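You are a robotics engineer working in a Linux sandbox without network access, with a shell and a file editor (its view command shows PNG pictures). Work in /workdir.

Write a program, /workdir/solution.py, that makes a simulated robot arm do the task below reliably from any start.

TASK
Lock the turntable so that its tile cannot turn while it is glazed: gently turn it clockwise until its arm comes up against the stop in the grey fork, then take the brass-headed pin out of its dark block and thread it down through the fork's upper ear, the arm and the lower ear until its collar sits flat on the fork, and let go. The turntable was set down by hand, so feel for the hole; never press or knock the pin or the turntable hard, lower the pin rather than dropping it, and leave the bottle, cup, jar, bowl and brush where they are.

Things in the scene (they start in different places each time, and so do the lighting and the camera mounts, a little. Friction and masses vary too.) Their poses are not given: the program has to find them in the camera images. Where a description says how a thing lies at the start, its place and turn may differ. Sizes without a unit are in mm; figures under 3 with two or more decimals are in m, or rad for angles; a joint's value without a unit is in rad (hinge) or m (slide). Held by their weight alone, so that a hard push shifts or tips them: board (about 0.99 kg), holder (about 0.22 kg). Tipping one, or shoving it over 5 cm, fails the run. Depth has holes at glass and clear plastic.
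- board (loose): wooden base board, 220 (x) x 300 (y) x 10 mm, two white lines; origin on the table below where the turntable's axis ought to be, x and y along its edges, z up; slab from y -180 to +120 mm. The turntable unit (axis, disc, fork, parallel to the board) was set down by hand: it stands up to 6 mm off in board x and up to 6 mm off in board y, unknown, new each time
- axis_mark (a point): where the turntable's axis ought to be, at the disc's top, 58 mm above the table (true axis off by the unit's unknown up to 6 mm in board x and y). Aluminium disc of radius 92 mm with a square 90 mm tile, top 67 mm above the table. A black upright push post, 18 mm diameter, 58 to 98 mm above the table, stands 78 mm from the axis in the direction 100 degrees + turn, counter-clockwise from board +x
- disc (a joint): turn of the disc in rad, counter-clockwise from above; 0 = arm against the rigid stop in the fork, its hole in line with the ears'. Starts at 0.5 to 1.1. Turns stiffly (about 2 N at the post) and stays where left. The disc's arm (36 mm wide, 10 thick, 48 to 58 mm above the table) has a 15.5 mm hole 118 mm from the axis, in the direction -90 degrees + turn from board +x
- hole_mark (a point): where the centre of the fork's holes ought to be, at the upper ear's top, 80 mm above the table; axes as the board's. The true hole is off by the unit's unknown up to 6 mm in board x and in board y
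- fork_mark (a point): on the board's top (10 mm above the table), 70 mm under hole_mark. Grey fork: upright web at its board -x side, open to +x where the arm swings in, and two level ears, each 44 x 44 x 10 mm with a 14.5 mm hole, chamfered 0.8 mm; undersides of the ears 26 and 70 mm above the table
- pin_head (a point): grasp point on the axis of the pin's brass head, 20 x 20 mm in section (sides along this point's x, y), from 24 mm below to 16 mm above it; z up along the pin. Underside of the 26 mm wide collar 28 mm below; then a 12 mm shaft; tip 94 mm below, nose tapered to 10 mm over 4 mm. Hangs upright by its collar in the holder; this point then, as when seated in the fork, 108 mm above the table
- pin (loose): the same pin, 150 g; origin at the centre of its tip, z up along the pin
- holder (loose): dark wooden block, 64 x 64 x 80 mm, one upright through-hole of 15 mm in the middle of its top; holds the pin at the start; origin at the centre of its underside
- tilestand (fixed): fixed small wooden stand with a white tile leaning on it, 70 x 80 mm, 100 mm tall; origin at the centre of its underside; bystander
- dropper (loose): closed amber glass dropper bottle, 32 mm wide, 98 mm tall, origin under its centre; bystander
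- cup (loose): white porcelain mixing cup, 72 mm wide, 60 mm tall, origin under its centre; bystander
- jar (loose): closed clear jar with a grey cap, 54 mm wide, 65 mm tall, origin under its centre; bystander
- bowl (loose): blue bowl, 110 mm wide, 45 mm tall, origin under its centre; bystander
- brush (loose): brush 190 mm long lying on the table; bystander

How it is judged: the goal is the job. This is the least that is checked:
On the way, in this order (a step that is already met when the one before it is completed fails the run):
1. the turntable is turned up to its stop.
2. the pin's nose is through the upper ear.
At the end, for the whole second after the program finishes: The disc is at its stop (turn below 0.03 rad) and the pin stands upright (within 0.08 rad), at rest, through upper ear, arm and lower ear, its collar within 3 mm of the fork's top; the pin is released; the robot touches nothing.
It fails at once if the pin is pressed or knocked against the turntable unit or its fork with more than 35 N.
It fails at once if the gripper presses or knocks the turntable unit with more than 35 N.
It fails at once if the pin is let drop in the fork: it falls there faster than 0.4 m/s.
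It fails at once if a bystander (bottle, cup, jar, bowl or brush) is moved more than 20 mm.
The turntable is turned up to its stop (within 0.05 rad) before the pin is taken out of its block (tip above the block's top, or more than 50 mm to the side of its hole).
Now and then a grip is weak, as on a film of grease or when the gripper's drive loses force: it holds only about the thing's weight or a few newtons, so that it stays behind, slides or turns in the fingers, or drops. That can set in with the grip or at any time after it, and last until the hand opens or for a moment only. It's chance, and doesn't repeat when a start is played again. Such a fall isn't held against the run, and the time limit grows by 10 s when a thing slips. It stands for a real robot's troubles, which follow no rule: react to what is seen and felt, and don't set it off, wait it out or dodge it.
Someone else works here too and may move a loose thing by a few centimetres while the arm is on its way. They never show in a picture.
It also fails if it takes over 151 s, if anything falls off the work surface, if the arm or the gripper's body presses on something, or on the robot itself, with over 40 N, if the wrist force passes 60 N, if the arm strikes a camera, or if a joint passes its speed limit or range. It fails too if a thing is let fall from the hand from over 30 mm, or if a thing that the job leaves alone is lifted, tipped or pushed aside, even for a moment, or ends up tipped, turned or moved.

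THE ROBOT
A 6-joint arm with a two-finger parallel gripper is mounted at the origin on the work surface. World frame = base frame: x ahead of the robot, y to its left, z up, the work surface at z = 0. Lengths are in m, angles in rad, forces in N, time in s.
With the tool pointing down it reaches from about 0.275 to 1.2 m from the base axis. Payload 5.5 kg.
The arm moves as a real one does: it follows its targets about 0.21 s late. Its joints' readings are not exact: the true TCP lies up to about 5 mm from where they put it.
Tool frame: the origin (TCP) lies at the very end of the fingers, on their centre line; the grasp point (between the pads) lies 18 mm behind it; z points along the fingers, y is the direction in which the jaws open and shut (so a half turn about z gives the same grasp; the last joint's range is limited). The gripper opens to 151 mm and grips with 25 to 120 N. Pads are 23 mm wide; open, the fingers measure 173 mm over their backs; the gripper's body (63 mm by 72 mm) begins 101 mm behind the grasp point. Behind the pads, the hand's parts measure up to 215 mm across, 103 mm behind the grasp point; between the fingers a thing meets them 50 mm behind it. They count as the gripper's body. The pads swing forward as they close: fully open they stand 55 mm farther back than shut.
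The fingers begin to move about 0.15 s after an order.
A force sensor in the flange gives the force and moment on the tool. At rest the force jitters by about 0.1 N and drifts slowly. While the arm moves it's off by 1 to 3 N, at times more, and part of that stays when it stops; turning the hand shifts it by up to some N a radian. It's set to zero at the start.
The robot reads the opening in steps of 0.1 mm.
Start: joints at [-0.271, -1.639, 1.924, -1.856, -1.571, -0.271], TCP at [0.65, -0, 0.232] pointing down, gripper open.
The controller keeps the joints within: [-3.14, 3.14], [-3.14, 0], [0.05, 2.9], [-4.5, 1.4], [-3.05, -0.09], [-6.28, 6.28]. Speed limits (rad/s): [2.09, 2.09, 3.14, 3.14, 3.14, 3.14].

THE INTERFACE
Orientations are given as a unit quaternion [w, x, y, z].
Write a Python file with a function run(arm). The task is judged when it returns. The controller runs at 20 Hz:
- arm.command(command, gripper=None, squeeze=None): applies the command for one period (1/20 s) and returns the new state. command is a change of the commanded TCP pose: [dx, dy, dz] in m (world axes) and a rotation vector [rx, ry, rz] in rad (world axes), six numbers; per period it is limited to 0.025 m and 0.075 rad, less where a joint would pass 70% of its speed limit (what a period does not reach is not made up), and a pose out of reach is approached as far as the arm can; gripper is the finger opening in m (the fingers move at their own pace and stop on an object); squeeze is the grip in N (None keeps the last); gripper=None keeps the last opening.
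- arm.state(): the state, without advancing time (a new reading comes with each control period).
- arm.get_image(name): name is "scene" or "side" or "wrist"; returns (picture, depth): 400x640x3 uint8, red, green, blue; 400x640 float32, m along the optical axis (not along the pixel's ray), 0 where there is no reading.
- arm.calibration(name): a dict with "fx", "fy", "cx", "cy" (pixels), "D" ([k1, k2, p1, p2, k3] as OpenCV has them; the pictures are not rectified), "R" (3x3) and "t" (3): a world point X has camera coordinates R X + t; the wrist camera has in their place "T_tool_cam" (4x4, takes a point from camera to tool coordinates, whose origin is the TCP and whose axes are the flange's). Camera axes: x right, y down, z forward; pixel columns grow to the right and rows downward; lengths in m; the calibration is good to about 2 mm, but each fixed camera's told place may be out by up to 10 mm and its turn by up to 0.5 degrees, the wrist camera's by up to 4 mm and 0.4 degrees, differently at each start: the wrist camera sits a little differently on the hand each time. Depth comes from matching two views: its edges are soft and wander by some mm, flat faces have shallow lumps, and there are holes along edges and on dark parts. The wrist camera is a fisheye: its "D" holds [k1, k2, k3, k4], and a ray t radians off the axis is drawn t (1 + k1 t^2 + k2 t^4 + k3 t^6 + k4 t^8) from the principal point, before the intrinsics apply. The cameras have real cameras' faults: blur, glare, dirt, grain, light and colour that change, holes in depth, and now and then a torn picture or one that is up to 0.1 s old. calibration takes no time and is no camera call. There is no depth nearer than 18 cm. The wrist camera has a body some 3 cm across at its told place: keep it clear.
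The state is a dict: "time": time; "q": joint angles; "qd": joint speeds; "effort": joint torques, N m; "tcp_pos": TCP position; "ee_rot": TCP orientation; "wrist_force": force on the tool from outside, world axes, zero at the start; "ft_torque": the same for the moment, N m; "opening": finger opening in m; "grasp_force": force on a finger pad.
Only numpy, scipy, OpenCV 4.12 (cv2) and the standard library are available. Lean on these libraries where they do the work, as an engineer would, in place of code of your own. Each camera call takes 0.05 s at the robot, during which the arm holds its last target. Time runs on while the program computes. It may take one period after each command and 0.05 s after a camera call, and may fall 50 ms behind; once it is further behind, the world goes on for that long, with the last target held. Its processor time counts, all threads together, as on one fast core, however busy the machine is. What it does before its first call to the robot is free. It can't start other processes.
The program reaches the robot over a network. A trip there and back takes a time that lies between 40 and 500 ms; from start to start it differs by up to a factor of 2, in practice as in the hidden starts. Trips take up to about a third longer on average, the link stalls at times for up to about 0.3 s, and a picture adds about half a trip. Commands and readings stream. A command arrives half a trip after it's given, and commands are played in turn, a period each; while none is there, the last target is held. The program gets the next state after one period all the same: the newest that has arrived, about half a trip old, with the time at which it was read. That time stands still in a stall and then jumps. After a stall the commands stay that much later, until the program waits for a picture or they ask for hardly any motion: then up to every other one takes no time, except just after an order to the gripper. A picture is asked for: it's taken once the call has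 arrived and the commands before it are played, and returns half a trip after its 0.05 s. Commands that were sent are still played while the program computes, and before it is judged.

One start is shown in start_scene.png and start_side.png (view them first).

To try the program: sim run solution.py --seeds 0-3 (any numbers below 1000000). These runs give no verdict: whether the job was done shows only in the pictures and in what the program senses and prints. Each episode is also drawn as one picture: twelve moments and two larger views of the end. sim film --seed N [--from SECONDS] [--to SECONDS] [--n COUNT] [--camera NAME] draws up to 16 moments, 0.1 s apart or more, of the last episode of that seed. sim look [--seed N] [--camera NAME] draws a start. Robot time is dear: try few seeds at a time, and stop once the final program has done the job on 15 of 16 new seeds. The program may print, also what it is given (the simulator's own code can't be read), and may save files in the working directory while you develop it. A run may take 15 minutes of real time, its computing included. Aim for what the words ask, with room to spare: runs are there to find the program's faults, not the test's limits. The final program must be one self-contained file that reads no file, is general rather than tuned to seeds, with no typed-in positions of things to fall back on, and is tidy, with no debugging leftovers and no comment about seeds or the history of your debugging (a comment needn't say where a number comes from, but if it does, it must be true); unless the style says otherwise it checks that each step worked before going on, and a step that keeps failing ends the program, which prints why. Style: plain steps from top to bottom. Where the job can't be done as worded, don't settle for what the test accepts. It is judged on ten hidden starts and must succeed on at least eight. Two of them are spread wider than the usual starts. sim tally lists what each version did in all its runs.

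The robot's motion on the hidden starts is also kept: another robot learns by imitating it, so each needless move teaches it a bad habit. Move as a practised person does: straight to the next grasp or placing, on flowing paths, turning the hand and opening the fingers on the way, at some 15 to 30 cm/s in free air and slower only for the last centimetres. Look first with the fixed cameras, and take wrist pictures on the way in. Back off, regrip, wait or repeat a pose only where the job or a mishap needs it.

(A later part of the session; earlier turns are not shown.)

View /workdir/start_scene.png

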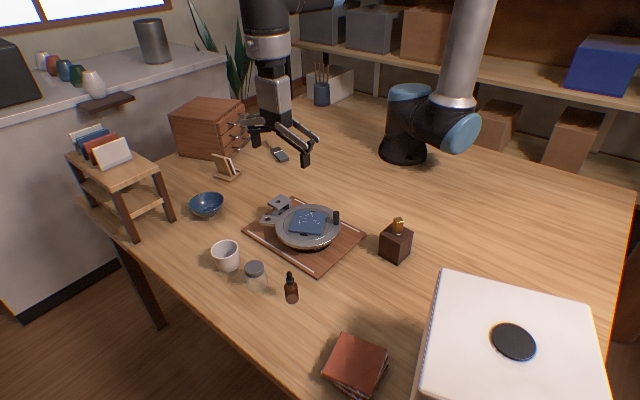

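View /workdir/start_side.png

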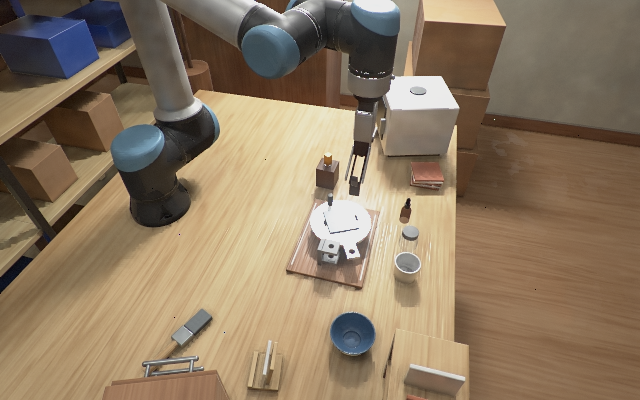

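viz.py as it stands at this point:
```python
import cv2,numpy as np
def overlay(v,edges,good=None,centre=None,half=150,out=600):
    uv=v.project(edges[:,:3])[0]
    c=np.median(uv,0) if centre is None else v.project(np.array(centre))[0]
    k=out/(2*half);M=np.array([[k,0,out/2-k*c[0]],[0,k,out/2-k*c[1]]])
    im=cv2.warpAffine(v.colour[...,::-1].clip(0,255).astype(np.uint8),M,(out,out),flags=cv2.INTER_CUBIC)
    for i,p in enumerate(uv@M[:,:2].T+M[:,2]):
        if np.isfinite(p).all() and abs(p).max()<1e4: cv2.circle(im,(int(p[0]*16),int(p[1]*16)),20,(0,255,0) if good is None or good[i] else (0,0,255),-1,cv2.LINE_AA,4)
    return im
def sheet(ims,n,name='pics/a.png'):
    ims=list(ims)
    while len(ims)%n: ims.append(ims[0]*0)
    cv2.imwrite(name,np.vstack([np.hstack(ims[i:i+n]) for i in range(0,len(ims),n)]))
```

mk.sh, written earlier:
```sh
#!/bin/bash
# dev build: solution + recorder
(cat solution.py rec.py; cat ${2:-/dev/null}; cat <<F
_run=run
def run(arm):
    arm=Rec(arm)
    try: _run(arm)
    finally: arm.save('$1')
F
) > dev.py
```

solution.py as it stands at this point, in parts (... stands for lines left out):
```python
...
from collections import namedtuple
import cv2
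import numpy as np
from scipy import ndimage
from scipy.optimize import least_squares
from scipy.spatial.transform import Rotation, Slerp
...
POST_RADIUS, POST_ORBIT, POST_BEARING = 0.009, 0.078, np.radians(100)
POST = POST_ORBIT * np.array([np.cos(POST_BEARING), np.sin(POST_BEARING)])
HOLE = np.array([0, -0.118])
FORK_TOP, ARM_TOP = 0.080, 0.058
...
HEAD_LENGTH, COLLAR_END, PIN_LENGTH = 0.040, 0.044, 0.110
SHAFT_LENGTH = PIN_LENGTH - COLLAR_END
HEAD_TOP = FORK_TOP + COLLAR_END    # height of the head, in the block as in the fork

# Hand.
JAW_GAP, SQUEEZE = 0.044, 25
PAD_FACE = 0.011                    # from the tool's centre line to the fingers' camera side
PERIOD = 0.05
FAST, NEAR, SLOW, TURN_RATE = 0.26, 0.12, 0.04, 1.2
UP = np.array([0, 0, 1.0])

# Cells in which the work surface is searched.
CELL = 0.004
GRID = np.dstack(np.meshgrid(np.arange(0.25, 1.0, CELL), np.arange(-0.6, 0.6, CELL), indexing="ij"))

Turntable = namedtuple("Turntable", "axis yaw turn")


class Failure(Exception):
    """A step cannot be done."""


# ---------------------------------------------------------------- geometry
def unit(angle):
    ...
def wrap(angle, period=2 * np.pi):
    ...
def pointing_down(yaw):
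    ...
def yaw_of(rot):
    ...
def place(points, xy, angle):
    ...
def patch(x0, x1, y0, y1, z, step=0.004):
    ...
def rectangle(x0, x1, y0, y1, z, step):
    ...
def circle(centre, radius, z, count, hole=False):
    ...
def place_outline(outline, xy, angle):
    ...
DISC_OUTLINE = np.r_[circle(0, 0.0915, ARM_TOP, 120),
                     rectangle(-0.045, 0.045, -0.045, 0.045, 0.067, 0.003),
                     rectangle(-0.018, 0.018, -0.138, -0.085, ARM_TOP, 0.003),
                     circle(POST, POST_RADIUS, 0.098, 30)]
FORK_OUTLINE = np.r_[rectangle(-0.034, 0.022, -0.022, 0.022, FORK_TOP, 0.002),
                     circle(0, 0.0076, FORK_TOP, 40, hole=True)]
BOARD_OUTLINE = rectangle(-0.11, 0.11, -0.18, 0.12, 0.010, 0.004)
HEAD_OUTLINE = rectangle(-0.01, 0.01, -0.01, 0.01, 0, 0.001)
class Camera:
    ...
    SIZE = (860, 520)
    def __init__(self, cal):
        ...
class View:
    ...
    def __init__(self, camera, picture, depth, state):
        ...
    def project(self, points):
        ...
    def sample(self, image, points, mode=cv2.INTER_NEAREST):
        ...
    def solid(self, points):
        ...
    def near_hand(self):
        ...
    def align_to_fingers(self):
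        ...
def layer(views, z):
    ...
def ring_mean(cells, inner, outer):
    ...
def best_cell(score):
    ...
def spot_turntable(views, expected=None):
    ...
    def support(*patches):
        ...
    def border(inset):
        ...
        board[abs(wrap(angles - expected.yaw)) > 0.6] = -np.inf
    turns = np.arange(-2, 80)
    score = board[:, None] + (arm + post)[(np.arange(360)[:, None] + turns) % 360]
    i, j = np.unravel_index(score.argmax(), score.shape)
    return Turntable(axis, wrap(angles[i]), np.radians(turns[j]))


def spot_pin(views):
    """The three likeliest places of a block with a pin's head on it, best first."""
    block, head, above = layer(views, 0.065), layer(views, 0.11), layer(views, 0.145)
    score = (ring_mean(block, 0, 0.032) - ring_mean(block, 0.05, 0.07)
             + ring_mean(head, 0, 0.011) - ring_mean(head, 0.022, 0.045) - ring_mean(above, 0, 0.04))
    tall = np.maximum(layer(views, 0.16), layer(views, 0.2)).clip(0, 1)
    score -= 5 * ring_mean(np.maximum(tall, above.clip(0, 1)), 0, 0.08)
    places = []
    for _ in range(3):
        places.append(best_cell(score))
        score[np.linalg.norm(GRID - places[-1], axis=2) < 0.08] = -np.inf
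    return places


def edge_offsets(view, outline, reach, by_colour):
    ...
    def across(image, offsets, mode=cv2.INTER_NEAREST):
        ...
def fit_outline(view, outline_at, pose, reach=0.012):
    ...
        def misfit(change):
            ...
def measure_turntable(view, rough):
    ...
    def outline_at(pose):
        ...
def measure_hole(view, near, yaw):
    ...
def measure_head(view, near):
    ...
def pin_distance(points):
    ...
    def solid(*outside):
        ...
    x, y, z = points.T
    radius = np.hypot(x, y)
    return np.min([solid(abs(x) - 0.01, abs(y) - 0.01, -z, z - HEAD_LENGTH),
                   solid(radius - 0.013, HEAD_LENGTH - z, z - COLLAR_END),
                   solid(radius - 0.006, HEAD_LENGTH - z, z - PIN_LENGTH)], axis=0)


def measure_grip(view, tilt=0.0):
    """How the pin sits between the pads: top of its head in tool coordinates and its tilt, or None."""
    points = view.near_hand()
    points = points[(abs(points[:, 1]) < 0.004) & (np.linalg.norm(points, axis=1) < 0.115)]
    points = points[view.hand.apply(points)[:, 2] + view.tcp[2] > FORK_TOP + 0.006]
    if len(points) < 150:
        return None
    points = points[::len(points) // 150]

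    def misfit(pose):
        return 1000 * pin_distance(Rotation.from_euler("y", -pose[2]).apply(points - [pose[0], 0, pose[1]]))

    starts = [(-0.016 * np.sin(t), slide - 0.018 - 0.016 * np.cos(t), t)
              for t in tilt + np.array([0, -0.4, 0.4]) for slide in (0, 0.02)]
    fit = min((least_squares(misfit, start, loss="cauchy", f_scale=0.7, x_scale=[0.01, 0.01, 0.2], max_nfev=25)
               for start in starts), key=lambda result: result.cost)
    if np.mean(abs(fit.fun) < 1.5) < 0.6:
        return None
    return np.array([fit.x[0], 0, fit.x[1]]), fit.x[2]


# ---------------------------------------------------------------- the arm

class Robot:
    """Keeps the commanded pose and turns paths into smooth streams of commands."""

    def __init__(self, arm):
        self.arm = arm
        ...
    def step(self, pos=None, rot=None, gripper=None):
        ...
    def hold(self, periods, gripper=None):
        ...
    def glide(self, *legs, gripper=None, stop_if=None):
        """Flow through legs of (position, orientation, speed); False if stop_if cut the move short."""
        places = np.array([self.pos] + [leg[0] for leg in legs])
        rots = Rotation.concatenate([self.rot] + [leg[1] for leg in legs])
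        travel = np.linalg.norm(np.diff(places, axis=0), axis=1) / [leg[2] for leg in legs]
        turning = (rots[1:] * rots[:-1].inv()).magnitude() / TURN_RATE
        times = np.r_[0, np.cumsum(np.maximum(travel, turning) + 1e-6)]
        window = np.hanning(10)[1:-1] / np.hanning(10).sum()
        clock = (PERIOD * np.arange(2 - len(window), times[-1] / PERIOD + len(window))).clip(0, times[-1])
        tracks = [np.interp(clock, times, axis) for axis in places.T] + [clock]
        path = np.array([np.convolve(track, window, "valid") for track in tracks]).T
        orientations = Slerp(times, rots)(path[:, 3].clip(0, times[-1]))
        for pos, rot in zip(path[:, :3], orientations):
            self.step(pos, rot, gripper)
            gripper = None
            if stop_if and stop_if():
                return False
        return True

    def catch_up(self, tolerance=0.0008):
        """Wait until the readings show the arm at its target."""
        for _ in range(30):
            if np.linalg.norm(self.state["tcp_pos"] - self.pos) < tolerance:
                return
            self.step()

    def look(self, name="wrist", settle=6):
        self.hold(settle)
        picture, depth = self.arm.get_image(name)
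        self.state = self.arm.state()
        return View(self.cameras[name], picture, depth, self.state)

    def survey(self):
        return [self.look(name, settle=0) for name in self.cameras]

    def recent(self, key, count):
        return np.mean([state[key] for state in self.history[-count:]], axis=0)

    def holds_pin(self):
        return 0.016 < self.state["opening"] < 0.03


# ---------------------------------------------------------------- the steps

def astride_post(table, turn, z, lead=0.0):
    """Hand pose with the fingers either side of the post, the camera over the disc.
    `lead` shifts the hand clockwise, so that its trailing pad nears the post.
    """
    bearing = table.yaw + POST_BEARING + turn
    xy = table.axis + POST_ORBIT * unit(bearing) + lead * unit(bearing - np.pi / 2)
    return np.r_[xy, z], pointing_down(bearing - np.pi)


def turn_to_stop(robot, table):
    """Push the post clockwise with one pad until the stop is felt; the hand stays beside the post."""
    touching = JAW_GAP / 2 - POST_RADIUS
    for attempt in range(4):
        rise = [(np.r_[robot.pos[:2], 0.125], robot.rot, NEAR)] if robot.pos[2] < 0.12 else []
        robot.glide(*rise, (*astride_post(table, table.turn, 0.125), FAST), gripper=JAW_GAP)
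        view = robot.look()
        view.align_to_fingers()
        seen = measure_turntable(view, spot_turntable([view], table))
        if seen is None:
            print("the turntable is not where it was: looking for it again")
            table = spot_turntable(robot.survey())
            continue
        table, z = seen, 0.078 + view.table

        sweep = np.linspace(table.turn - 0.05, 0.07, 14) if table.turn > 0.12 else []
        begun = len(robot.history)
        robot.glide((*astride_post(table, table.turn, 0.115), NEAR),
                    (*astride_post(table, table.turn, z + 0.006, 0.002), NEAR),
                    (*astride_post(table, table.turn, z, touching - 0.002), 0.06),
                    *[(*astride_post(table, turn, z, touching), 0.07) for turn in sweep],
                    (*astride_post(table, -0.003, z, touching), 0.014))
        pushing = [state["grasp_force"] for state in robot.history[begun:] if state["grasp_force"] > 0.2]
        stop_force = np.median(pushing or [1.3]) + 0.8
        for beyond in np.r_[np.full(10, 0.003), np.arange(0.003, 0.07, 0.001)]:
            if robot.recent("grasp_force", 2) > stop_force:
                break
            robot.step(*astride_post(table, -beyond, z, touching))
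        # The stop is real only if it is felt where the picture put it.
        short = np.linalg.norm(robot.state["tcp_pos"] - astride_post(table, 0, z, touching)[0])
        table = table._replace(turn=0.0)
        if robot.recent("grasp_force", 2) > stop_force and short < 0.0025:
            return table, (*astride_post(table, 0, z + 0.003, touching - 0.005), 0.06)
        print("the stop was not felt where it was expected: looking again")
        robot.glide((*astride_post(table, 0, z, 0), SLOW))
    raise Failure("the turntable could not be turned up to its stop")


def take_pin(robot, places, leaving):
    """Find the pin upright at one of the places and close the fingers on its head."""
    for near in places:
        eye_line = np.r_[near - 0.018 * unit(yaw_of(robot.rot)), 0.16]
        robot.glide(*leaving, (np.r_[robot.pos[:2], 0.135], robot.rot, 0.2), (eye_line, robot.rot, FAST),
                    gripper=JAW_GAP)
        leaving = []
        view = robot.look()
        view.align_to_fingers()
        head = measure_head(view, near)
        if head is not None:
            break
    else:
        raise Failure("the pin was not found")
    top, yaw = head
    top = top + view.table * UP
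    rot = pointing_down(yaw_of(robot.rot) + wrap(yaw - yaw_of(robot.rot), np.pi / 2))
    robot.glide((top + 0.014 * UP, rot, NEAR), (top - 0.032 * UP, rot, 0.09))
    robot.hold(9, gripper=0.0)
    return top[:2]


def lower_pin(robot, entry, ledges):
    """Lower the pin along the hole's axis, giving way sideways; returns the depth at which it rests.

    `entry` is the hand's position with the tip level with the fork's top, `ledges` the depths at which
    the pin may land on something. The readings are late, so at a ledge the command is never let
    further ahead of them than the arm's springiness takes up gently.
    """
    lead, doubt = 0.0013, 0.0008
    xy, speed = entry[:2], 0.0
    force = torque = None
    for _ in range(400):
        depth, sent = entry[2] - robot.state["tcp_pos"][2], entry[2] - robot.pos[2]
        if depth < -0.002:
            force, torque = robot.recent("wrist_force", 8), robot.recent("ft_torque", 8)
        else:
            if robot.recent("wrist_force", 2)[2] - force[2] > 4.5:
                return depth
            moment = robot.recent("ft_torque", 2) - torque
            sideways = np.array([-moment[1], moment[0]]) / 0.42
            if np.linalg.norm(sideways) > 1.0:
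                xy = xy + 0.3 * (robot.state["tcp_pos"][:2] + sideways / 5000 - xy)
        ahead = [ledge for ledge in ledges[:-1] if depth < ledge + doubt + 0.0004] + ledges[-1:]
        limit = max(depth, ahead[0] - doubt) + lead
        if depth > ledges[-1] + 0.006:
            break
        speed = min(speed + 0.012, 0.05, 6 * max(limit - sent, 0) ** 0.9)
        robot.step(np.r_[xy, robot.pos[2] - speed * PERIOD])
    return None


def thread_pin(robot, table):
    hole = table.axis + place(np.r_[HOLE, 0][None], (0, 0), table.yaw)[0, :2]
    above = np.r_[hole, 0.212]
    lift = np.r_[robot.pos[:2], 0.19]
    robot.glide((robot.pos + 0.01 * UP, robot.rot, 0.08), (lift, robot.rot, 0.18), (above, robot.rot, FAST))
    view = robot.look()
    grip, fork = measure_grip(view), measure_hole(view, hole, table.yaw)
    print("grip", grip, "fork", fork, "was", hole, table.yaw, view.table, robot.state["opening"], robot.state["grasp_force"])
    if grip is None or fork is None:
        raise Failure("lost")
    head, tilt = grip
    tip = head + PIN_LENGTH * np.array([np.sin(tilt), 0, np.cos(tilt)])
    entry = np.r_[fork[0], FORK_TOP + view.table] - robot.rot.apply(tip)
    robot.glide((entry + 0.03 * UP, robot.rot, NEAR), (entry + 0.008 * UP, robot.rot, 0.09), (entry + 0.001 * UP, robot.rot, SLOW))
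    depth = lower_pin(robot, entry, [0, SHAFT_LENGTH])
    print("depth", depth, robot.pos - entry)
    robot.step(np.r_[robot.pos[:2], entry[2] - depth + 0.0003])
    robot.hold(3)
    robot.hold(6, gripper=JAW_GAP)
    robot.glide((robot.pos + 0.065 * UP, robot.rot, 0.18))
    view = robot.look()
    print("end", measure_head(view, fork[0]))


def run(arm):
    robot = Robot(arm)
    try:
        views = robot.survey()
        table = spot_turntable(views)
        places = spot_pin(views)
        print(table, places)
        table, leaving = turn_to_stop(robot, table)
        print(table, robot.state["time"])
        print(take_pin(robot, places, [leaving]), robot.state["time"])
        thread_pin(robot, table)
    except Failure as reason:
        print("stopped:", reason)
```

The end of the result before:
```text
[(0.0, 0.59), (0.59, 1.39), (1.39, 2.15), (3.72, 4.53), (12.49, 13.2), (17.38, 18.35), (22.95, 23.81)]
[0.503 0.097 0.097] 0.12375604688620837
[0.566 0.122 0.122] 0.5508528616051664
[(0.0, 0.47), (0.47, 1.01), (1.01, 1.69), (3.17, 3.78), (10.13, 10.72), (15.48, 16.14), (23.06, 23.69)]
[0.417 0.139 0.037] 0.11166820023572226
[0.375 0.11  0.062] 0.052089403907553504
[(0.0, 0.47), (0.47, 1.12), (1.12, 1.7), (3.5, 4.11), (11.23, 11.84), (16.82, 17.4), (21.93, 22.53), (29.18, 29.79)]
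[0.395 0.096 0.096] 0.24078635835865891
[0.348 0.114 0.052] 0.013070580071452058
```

```bash
cd /workdir; python3 - <<'E'
s=open('solution.py').read()
def rep(a,b):
    global s
    assert s.count(a)==1,a
    s=s.replace(a,b)
rep('''FAST, NEAR, SLOW, TURN_RATE = 0.26, 0.12, 0.04, 1.2''','''LAG = 0.11                          # time constant with which the arm follows its target
FAST, NEAR, SLOW, TURN_RATE = 0.26, 0.12, 0.04, 1.05''')
rep('''        orientations = Slerp''','''        path[:-1] += LAG / PERIOD * np.diff(path, axis=0)
        orientations = Slerp''')
rep('''def spot_pin(views):
    """The three likeliest''','''def spot_pin(views, table):
    """The three likeliest''')
rep('''    places = []
''','''    score[np.linalg.norm(GRID - table.axis, axis=2) < 0.15] = -np.inf
    places = []
''')
rep('''Turntable = namedtuple("Turntable", "axis yaw turn")
''','''
class Turntable(namedtuple("Turntable", "axis yaw turn")):
    """Place of the axis, yaw of the board and turn of the disc."""

    @property
    def hole(self):
        return self.axis - HOLE[1] * unit(self.yaw - np.pi / 2)
''')
a=s.index('def measure_grip');b=s.index('# ---------------------------------------------------------------- the arm')
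s=s[:a]+'''def measure_grip(view, tilt, floor=FORK_TOP):
    """The held pin's tip in tool coordinates and its tilt between the pads, or None.

    `tilt` is the tilt expected; only what is seen above the height `floor` is taken for the pin.
    """
    points = view.near_hand()
    points = points[(abs(points[:, 1]) < 0.004) & (np.linalg.norm(points, axis=1) < 0.115)]
    points = points[view.hand.apply(points)[:, 2] + view.tcp[2] > floor + 0.006]
    if len(points) < 150:
        return None
    points = points[::len(points) // 150]

    def misfit(pose):
        return 1000 * pin_distance(Rotation.from_euler("y", -pose[2]).apply(points - [pose[0], 0, pose[1]]))

    starts = [((slide - 0.031) * np.sin(t), (slide - 0.031) * np.cos(t), t)
              for t in tilt + np.array([0, -0.4, 0.4]) for slide in (0, 0.02)]
    best = None
    for start in starts:
        fit = least_squares(misfit, start, loss="cauchy", f_scale=0.7, x_scale=[0.01, 0.01, 0.2], max_nfev=25)
        best = fit if best is None or fit.cost < best.cost else best
        if np.mean(abs(best.fun) < 1.0) > 0.85:
            break
    if np.mean(abs(best.fun) < 1.5) < 0.6:
        return None
    x, z, tilt = best.x
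    return np.array([x + PIN_LENGTH * np.sin(tilt), 0, z + PIN_LENGTH * np.cos(tilt)]), tilt


def sharpen_tip(view, tip, tilt):
    """Shift the held pin's tip sideways until the nose's outline lies on the edges in colour."""
    pin = Rotation.from_euler("y", tilt)
    rim = np.c_[unit(np.linspace(-1.0, 1.0, 11)), np.zeros(11)]
    sides = np.repeat([[0, 1, 0], [0, -1, 0]], 6, axis=0)
    points = np.r_[0.005 * rim, 0.006 * sides - np.tile(np.linspace(0.005, 0.02, 6), 2)[:, None] * UP]
    shifts = patch(-0.002, 0.002, -0.002, 0.002, 0, 0.0002)

    def colours(offset):
        local = pin.apply((points + offset * np.r_[rim, sides] + shifts[:, None]).reshape(-1, 3)) + tip
        seen_at = (view.hand.apply(local) + view.tcp).reshape(len(shifts), -1, 3)
        return view.sample(view.colour, seen_at, cv2.INTER_LINEAR)

    contrast = np.sqrt(np.linalg.norm(colours(0.0005) - colours(-0.0005), axis=2)).mean(1)
    score = np.nan_to_num(contrast) * np.exp(-(shifts ** 2).sum(1) / 0.005 ** 2)
    return tip + pin.apply(shifts[score.argmax()])


'''+s[b:]
rep('''    def holds_pin(self):
        return 0.016 < self.state["opening"] < 0.03
''','''    def empty(self):
        """Whether the fingers have shut on nothing."""
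        return self.state["opening"] < 0.008
''')
a=s.index('def turn_to_stop')
s=s[:a]+'''def turn_to_stop(robot, table):
    """Push the post clockwise with one pad until the stop is felt.

    Returns the turntable's pose and the leg on which the hand leaves the post.
    """
    pushing = JAW_GAP / 2 - POST_RADIUS + PAD_GIVE
    for _ in range(4):
        robot.glide(*robot.rise_to(0.125), (*astride_post(table, table.turn, 0.125), FAST), gripper=JAW_GAP)
        view = robot.look()
        view.align_to_fingers()
        seen = measure_turntable(view, spot_turntable([view], table))
        if seen is None:
            print("the turntable is not where it was: looking for it again")
            robot.glide(*robot.rise_to(0.23))
            table = spot_turntable(robot.survey())
            continue
        table, z = seen, 0.078 + view.table

        sweep = np.linspace(table.turn - 0.05, 0.06, 14) if table.turn > 0.12 else []
        begun = len(robot.history)
        robot.glide((*astride_post(table, table.turn, 0.115), NEAR),
                    (*astride_post(table, table.turn, z + 0.008, 0.003), NEAR),
                    (*astride_post(table, table.turn, z, pushing - 0.004), 0.06),
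                    *[(*astride_post(table, turn, z, pushing), 0.07) for turn in sweep],
                    (*astride_post(table, 0, z, pushing), 0.015))
        drag = [state["grasp_force"] for state in robot.history[begun:] if state["grasp_force"] > 0.2]
        stop_force = np.median(drag or [1.3]) + 0.7

        # Creep on, never far ahead of the late readings, until the pad's force rises.
        stop, rot = astride_post(table, 0, z, pushing)
        clockwise, sent = rot.apply([0, -1, 0]), 0.0
        for _ in range(120):
            reached = (robot.state["tcp_pos"] - stop) @ clockwise
            felt = robot.recent("grasp_force", 2) > stop_force and reached > -0.003
            if felt or reached > 0.004:
                break
            sent = max(sent, min(sent + 0.0001, max(reached, -0.0002) + 0.0008))
            robot.step(stop + sent * clockwise)
        print("stop", reached, stop_force)
        table = table._replace(turn=0.0)
        if felt and reached > -0.002:
            return table, (stop - 0.006 * clockwise + 0.002 * UP, rot, 0.06)
        print("the stop was not felt where it was seen: looking again")
        robot.glide((*astride_post(table, 0, z), SLOW))
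    raise Failure("the turntable could not be turned up to its stop")


def find_upright_pin(robot, near, leaving=()):
    """Go and look for the pin's head close to a place; returns its top and yaw, or None."""
    eye_line = np.r_[near - 0.018 * unit(yaw_of(robot.rot)), 0.16]
    robot.glide(*leaving, *robot.rise_to(0.135), (eye_line, pointing_down(yaw_of(robot.rot)), FAST), gripper=JAW_GAP)
    view = robot.look()
    view.align_to_fingers()
    head = measure_head(view, near)
    return head and (head[0] + view.table * UP, head[1])


def close_on_pin(robot):
    """Shut the fingers; True if they hold the head squarely and firmly."""
    robot.step(gripper=0.0)
    for _ in range(30):
        robot.step()
        if robot.state["grasp_force"] > SQUEEZE / 2 or robot.empty():
            break
    return 0.017 < robot.state["opening"] < 0.024 and robot.state["grasp_force"] > SQUEEZE / 2


def grasp_upright_pin(robot, top, yaw):
    rot = pointing_down(yaw_of(robot.rot) + wrap(yaw - yaw_of(robot.rot), np.pi / 2))
    robot.glide((top + 0.014 * UP, rot, NEAR), (top - 0.032 * UP, rot, 0.09))
    return close_on_pin(robot)


def lower_pin(robot, entry):
    """Lower the pin down the hole's axis, giving way sideways, until it rests on something.

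    `entry` is the hand's position with the tip level with the fork's top. The readings come late, so
    where the nose or the collar may land, the command is kept so close ahead of them that the arm's
    own spring takes it up gently. Returns the depth reached and the sideways force on the pin.
    """
    lead, doubt = 0.0011, 0.0008
    xy, speed, sideways = entry[:2], 0.0, np.zeros(2)
    force, torque = robot.recent("wrist_force", 8), robot.recent("ft_torque", 8)
    for _ in range(400):
        depth, sent = entry[2] - robot.state["tcp_pos"][2], entry[2] - robot.pos[2]
        if depth < -0.0015:
            force, torque = robot.recent("wrist_force", 8), robot.recent("ft_torque", 8)
        moment = robot.recent("ft_torque", 2) - torque
        sideways = np.array([-moment[1], moment[0]]) / 0.42
        if robot.recent("wrist_force", 3)[2] - force[2] > 4 or robot.empty() or depth > SHAFT_LENGTH + 0.003:
            break
        if np.linalg.norm(sideways) > 0.8:
            xy = xy + 0.3 * (robot.state["tcp_pos"][:2] + sideways / 4000 - xy)
        ledge = 0 if depth < doubt + 0.0009 else SHAFT_LENGTH
        gap = max(max(depth, ledge - doubt) + lead - sent, 0)
        speed = min(speed + 0.012, 0.055, 8 * gap)
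        robot.step(np.r_[xy, robot.pos[2] - speed * PERIOD])
    return depth, sideways


def thread_pin(robot, table):
    """Carry the held pin to the fork and seat it; False if it leaves the fingers on the way."""
    hole, yaw, tilt = table.hole, table.yaw, 0.0
    legs = [(robot.pos + 0.01 * UP, robot.rot, 0.08), (np.r_[robot.pos[:2], 0.208], robot.rot, 0.2),
            (np.r_[hole, 0.216], robot.rot, FAST)]
    if not robot.glide(*legs, stop_if=robot.empty):
        return False
    view = robot.look()
    grip, fork = measure_grip(view, tilt), measure_hole(view, hole, yaw)
    if grip is None or fork is None:
        return False
    tip, tilt = sharpen_tip(view, *grip), grip[1]
    print("grip", grip, tip - grip[0], "fork", fork, "was", hole, yaw)
    entry = np.r_[fork[0], FORK_TOP + view.table - 0.0005] - robot.rot.apply(tip)
    robot.glide((entry + 0.03 * UP, robot.rot, NEAR), (entry + 0.008 * UP, robot.rot, 0.09), (entry + 0.001 * UP, robot.rot, SLOW))
    depth, sideways = lower_pin(robot, entry)
    print("depth", depth, sideways, robot.pos - entry)
    if abs(depth - SHAFT_LENGTH) > 0.002:
        robot.glide((entry + 0.05 * UP, robot.rot, NEAR))
        robot.look()
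        raise Failure("blocked")
    robot.step(np.r_[robot.pos[:2], entry[2] - depth + 0.0002])
    robot.hold(3)
    robot.hold(6, gripper=JAW_GAP)
    robot.glide((robot.pos + 0.065 * UP, robot.rot, 0.18))
    view = robot.look()
    print("end", measure_head(view, fork[0]))
    return True


def run(arm):
    robot = Robot(arm)
    try:
        views = robot.survey()
        table = spot_turntable(views)
        places = spot_pin(views, table)
        table, leaving = turn_to_stop(robot, table)
        head = find_upright_pin(robot, places[0], [leaving])
        for _ in range(3):
            if head is None:
                robot.glide(*robot.rise_to(0.25))
                robot.survey()
                raise Failure("no pin")
            if grasp_upright_pin(robot, *head) and thread_pin(robot, table):
                return
            print("lost", robot.state["time"])
            head = find_upright_pin(robot, places[0])
    except Failure as reason:
        print("stopped:", reason)
'''
rep('''PERIOD = 0.05''','''PAD_GIVE = 0.0018                   # how far a pad travels past first touch of the post to push it
PERIOD = 0.05''')
rep('''    def catch_up(self, tolerance=0.0008):
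        """Wait until the readings show the arm at its target."""
        for _ in range(30):
            if np.linalg.norm(self.state["tcp_pos"] - self.pos) < tolerance:
                return
            self.step()
''','''    def rise_to(self, z):
        """The leg, if one is needed, that takes the hand straight up to a height."""
        return [(np.r_[self.pos[:2], z], self.rot, 0.2)] if self.pos[2] < z - 0.005 else []
''')
rep('settle=6','settle=5')
open('solution.py','w').write(s)
E
cat > v4.py <<'E'
from solution import *
from viz import *
import pickle,glob,time,sys
np.set_printoptions(precision=4,suppress=True,linewidth=200)
ims=[]
for f in sorted(glob.glob('data/a_*')):
    d=pickle.load(open(f,'rb'));cams={n:Camera(c) for n,c in d['cal'].items()}
    mk=lambda k:View(cams[d['ims'][k][0]],*d['ims'][k][1:4])
    v=mk(-3);v.align_to_fingers();v=mk(-2);t0=time.time()
    g=measure_grip(v,0);tip=sharpen_tip(v,*g);t=g[1];print(g,tip-g[0],time.time()-t0)
    E=circle(0,.005,0,30)[:,:3]
    ims.append(overlay(v,v.hand.apply(Rotation.from_euler('y',t).apply(E)+tip)+v.tcp,half=30,out=400))
sheet(ims,3)
E
python3 v4.py;./mk.sh b; sim run dev.py --seeds 2-7
```

View /workdir/pics/a.png

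```text
(array([-0.0022,  0.    ,  0.0795]), np.float64(0.0028342853007952335)) [0.     0.0006 0.    ] 0.018971920013427734
(array([0.0019, 0.    , 0.0794]), np.float64(-0.009907884256651508)) [0.0006 0.     0.    ] 0.013090372085571289
(array([0.0003, 0.    , 0.0786]), np.float64(-0.007145036298385336)) [ 0.0002 -0.0002  0.    ] 0.011121273040771484
seed 2: ran (26.76 s, 0.56 s of it while the program computed)
  peaks (forces smoothed over 0.04 s; joint_speed as a share of its limit): {'wrist_N': 11.52, 'joint_speed': 0.35}; upsets: ['board was moved 19 mm at 3.4 s']
  printed:
    stop -0.0003628696317447478 2.1974985830485823
    grip (array([-7.94420206e-05,  0.00000000e+00,  7.91760833e-02]), np.float64(0.003992907347989402)) [-3.99996811e-04  1.00000000e-03  1.59715870e-06] fork (array([ 0.60168396, -0.1087887 ]), np.float64(0.00480249977991966)) was [ 0.59966521 -0.10976651] 0.006507948889971072
    depth 0.06674890755913389 [-0.82655146  0.31548267] [ 0.          0.         -0.06770896]
    end (array([ 0.60102665, -0.10864265,  0.12356523]), np.float64(1.3212021805548482))
seed 3: ran (24.62 s, 0.64 s of it while the program computed)
  peaks (forces smoothed over 0.04 s; joint_speed as a share of its limit): {'wrist_N': 13.23, 'joint_speed': 0.36}; upsets: ['board was moved 25 mm at 2.8 s']
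  printed:
    stop -0.0005627456058877186 2.144998811930418
    grip (array([-0.00015461,  0.        ,  0.07840466]), np.float64(-0.008042713163891872)) [1.99993532e-04 8.67361738e-19 1.60852529e-06] fork (array([0.56958227, 0.01084958]), np.float64(-0.11429187649589749)) was [0.56765236 0.01165216] -0.10793372197435752
    depth 0.06630626865719894 [-1.09699378  0.19694499] [-3.42761151e-05  1.51310170e-06 -6.73313041e-02]
    end (array([0.56970502, 0.01091871, 0.12367299]), np.float64(1.3073353421701672))
seed 4: ran (24.72 s, 0.6 s of it while the program computed)
  peaks (forces smoothed over 0.04 s; joint_speed as a share of its limit): {'wrist_N': 11.77, 'joint_speed': 0.33}
  printed:
    stop -0.0004835697475069534 2.2217014960944654
    grip (array([-0.00014418,  0.        ,  0.07885182]), np.float64(-0.0068159642974359134)) [3.99990709e-04 6.00000000e-04 2.72636461e-06] fork (array([ 0.48737122, -0.13175515]), np.float64(-0.664983471217306)) was [ 0.48684546 -0.1319391 ] -0.664598270113012
    depth 0.0659201822268085 [-1.01982407  0.39406449] [ 3.48777753e-05 -1.81272087e-04 -6.67282449e-02]
    end (array([ 0.48749088, -0.13218086,  0.12379105]), np.float64(0.4757936021799162))
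seed 5: ran (23.29 s, 0.57 s of it while the program computed)
  peaks (forces smoothed over 0.04 s; joint_speed as a share of its limit): {'wrist_N': 13.12, 'joint_speed': 0.33}
  printed:
    stop -0.0005299121604333764 2.1871377125382425
    grip (array([-4.06238844e-05,  0.00000000e+00,  7.87747685e-02]), np.float64(-0.0016671468349872382)) [1.99999722e-04 1.00000000e-03 3.33429213e-07] fork (array([ 0.49963813, -0.15538387]), np.float64(-0.030419188731633306)) was [ 0.49837943 -0.15669835] -0.02962582678441608
    depth 0.06656489112650979 [-0.58033435  0.43851788] [ 0.          0.         -0.06755797]
    end (array([ 0.49922209, -0.15490422,  0.12344381]), np.float64(2.64020403741161))
seed 6: ran (22.73 s, 0.46 s of it while the program computed)
  peaks (forces smoothed over 0.04 s; joint_speed as a share of its limit): {'wrist_N': 15.08, 'joint_speed': 0.3}
  printed:
    stop -0.0008273633086317235 2.173444923758507
    grip (array([-0.00089287,  0.        ,  0.07871394]), np.float64(-0.011737310001171716)) [ 3.99972447e-04 -2.00000000e-04  4.69481620e-06] fork (array([ 0.53546961, -0.20977645]), np.float64(-0.15540812451697633)) was [ 0.53292842 -0.20632419] -0.15693262191978585
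    depth 0.001049916780607174 [-0.88613251  0.54246353] [-5.51267919e-05  3.25484464e-05 -2.02598651e-03]
    stopped: blocked
seed 7: ran (26.3 s, 0.48 s of it while the program computed)
  peaks (forces smoothed over 0.04 s; joint_speed as a share of its limit): {'wrist_N': 11.75, 'joint_speed': 0.4}
  printed:
    stop -0.0004792621464372902 2.1515256322920324
    grip (array([-0.00019737,  0.        ,  0.0789066 ]), np.float64(-0.0003325481725110299)) [8.67361738e-19 8.67361738e-19 0.00000000e+00] fork (array([0.54523465, 0.0691695 ]), np.float64(-0.156630297952809)) was [0.54615144 0.06863536] -0.14433232193470902
    depth 0.06731783403863857 [-0.60749952  0.10023032] [ 0.          0.         -0.06837885]
    end (array([0.5451999 , 0.06996604, 0.12322651]), np.float64(2.2361867204460864))
seed 2 drawn, picture: /workdir/pics/film_21_2.png
seed 3 drawn, picture: /workdir/pics/film_21_3.png
seed 4 drawn, picture: /workdir/pics/film_21_4.png
seed 5 drawn, picture: /workdir/pics/film_21_5.png
seed 6 drawn, picture: /workdir/pics/film_21_6.png
seed 7 drawn, picture: /workdir/pics/film_21_7.png
6 run
```

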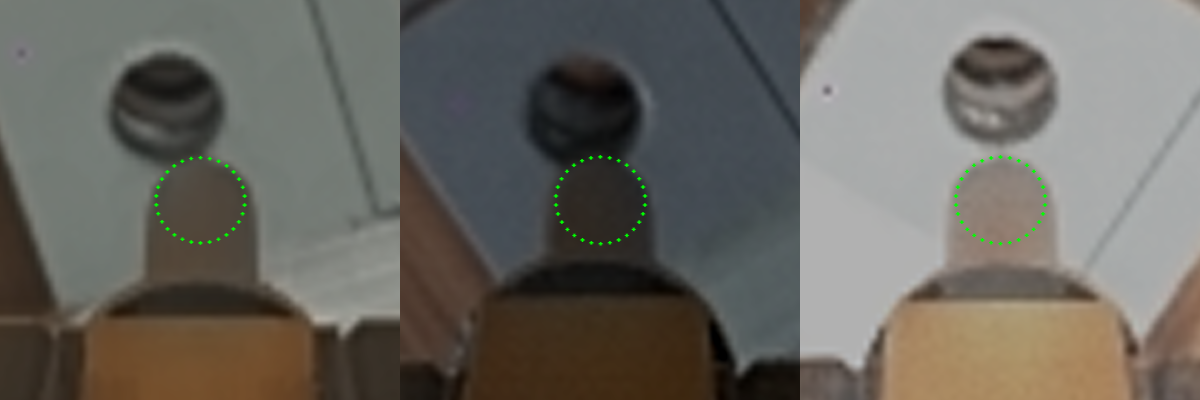

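```bash
cd /workdir; cat > v.py <<'E'
from solution import *
from viz import *
import pickle,glob,time,sys
np.set_printoptions(precision=4,suppress=True,linewidth=200)
ims=[]
for f in sorted(glob.glob('data/b_*')):
    d=pickle.load(open(f,'rb'));cams={n:Camera(c) for n,c in d['cal'].items()}
    mk=lambda k:View(cams[d['ims'][k][0]],*d['ims'][k][1:4])
    V=[mk(k) for k in range(3)];T=spot_turntable(V)
    v=mk(3);v.align_to_fingers();T=measure_turntable(v,spot_turntable([v],T))
    v=mk(4);v.align_to_fingers()
    for k in (5,6):
        v=mk(k);xy,yaw=measure_hole(v,T.hole,T.yaw);print(xy,yaw,v.table,d['ims'][k][3]['time'],d['ims'][k][4]['time'],d['ims'][k][3]['qd'])
        ims.append(overlay(v,place_outline(FORK_OUTLINE,xy,yaw),half=60,out=480))
sheet(ims,4)
E
python3 v.py
```

View /workdir/pics/a.png

```text
[ 0.6017 -0.1088] 0.00480249977991966 0.0032813868046511208 16.3583 15.5 [ 0.0004 -0.0004  0.0005  0.0002 -0.0003  0.0004]
[ 0.6019 -0.1095] 0.004403228403075037 0.003216818776730801 25.0583 24.2 [-0.0002  0.0003  0.0001  0.0011  0.001   0.0002]
[0.5696 0.0108] -0.11429187649589749 0.004598678558279501 15.0833 14.4583 [-0.0014 -0.0006 -0.0002  0.0003 -0.0001 -0.0015]
[0.5698 0.0112] -0.11395753883768327 0.004715278827968072 23.0333 22.2833 [ 0.      0.0003  0.0005  0.0008 -0.0004  0.0001]
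[ 0.4996 -0.1554] -0.030419188731633306 0.0019208894943980037 14.4 13.9 [ 0.0018 -0.001   0.0014 -0.0005  0.0007  0.0015]
[ 0.5    -0.1559] -0.033275177964634056 0.00189778105241728 21.775 21.2333 [-0.0005 -0.0002 -0.0011  0.0027 -0.001   0.    ]
[ 0.4874 -0.1318] -0.664983471217306 -0.000944572218899431 15.7167 15.0833 [ 0.0007 -0.0008  0.0002  0.0012  0.      0.0022]
[ 0.4875 -0.1331] -0.6735298059024603 -0.0007278694248403772 23.1583 22.5167 [ 0.0001 -0.0003 -0.0004  0.0004 -0.0002 -0.0005]
[ 0.5355 -0.2098] -0.15540812451697633 0.007446447560284675 16.5 15.6417 [-0.0026  0.0021 -0.0027 -0.0003  0.     -0.0024]
[ 0.535  -0.2055] -0.16211281378247808 0.007518358607442321 21.1833 20.35 [-0.0002 -0.0005 -0.0003  0.0004 -0.0002  0.0003]
[0.5452 0.0692] -0.156630297952809 0.005666175971613063 16.125 15.375 [-0.0003 -0.0004 -0.0002  0.0008 -0.0016  0.0007]
[0.5457 0.0676] -0.15594780330540753 0.005532450028550406 24.7083 24.025 [ 0.0007 -0.0003  0.      0.0012  0.     -0.0002]
```

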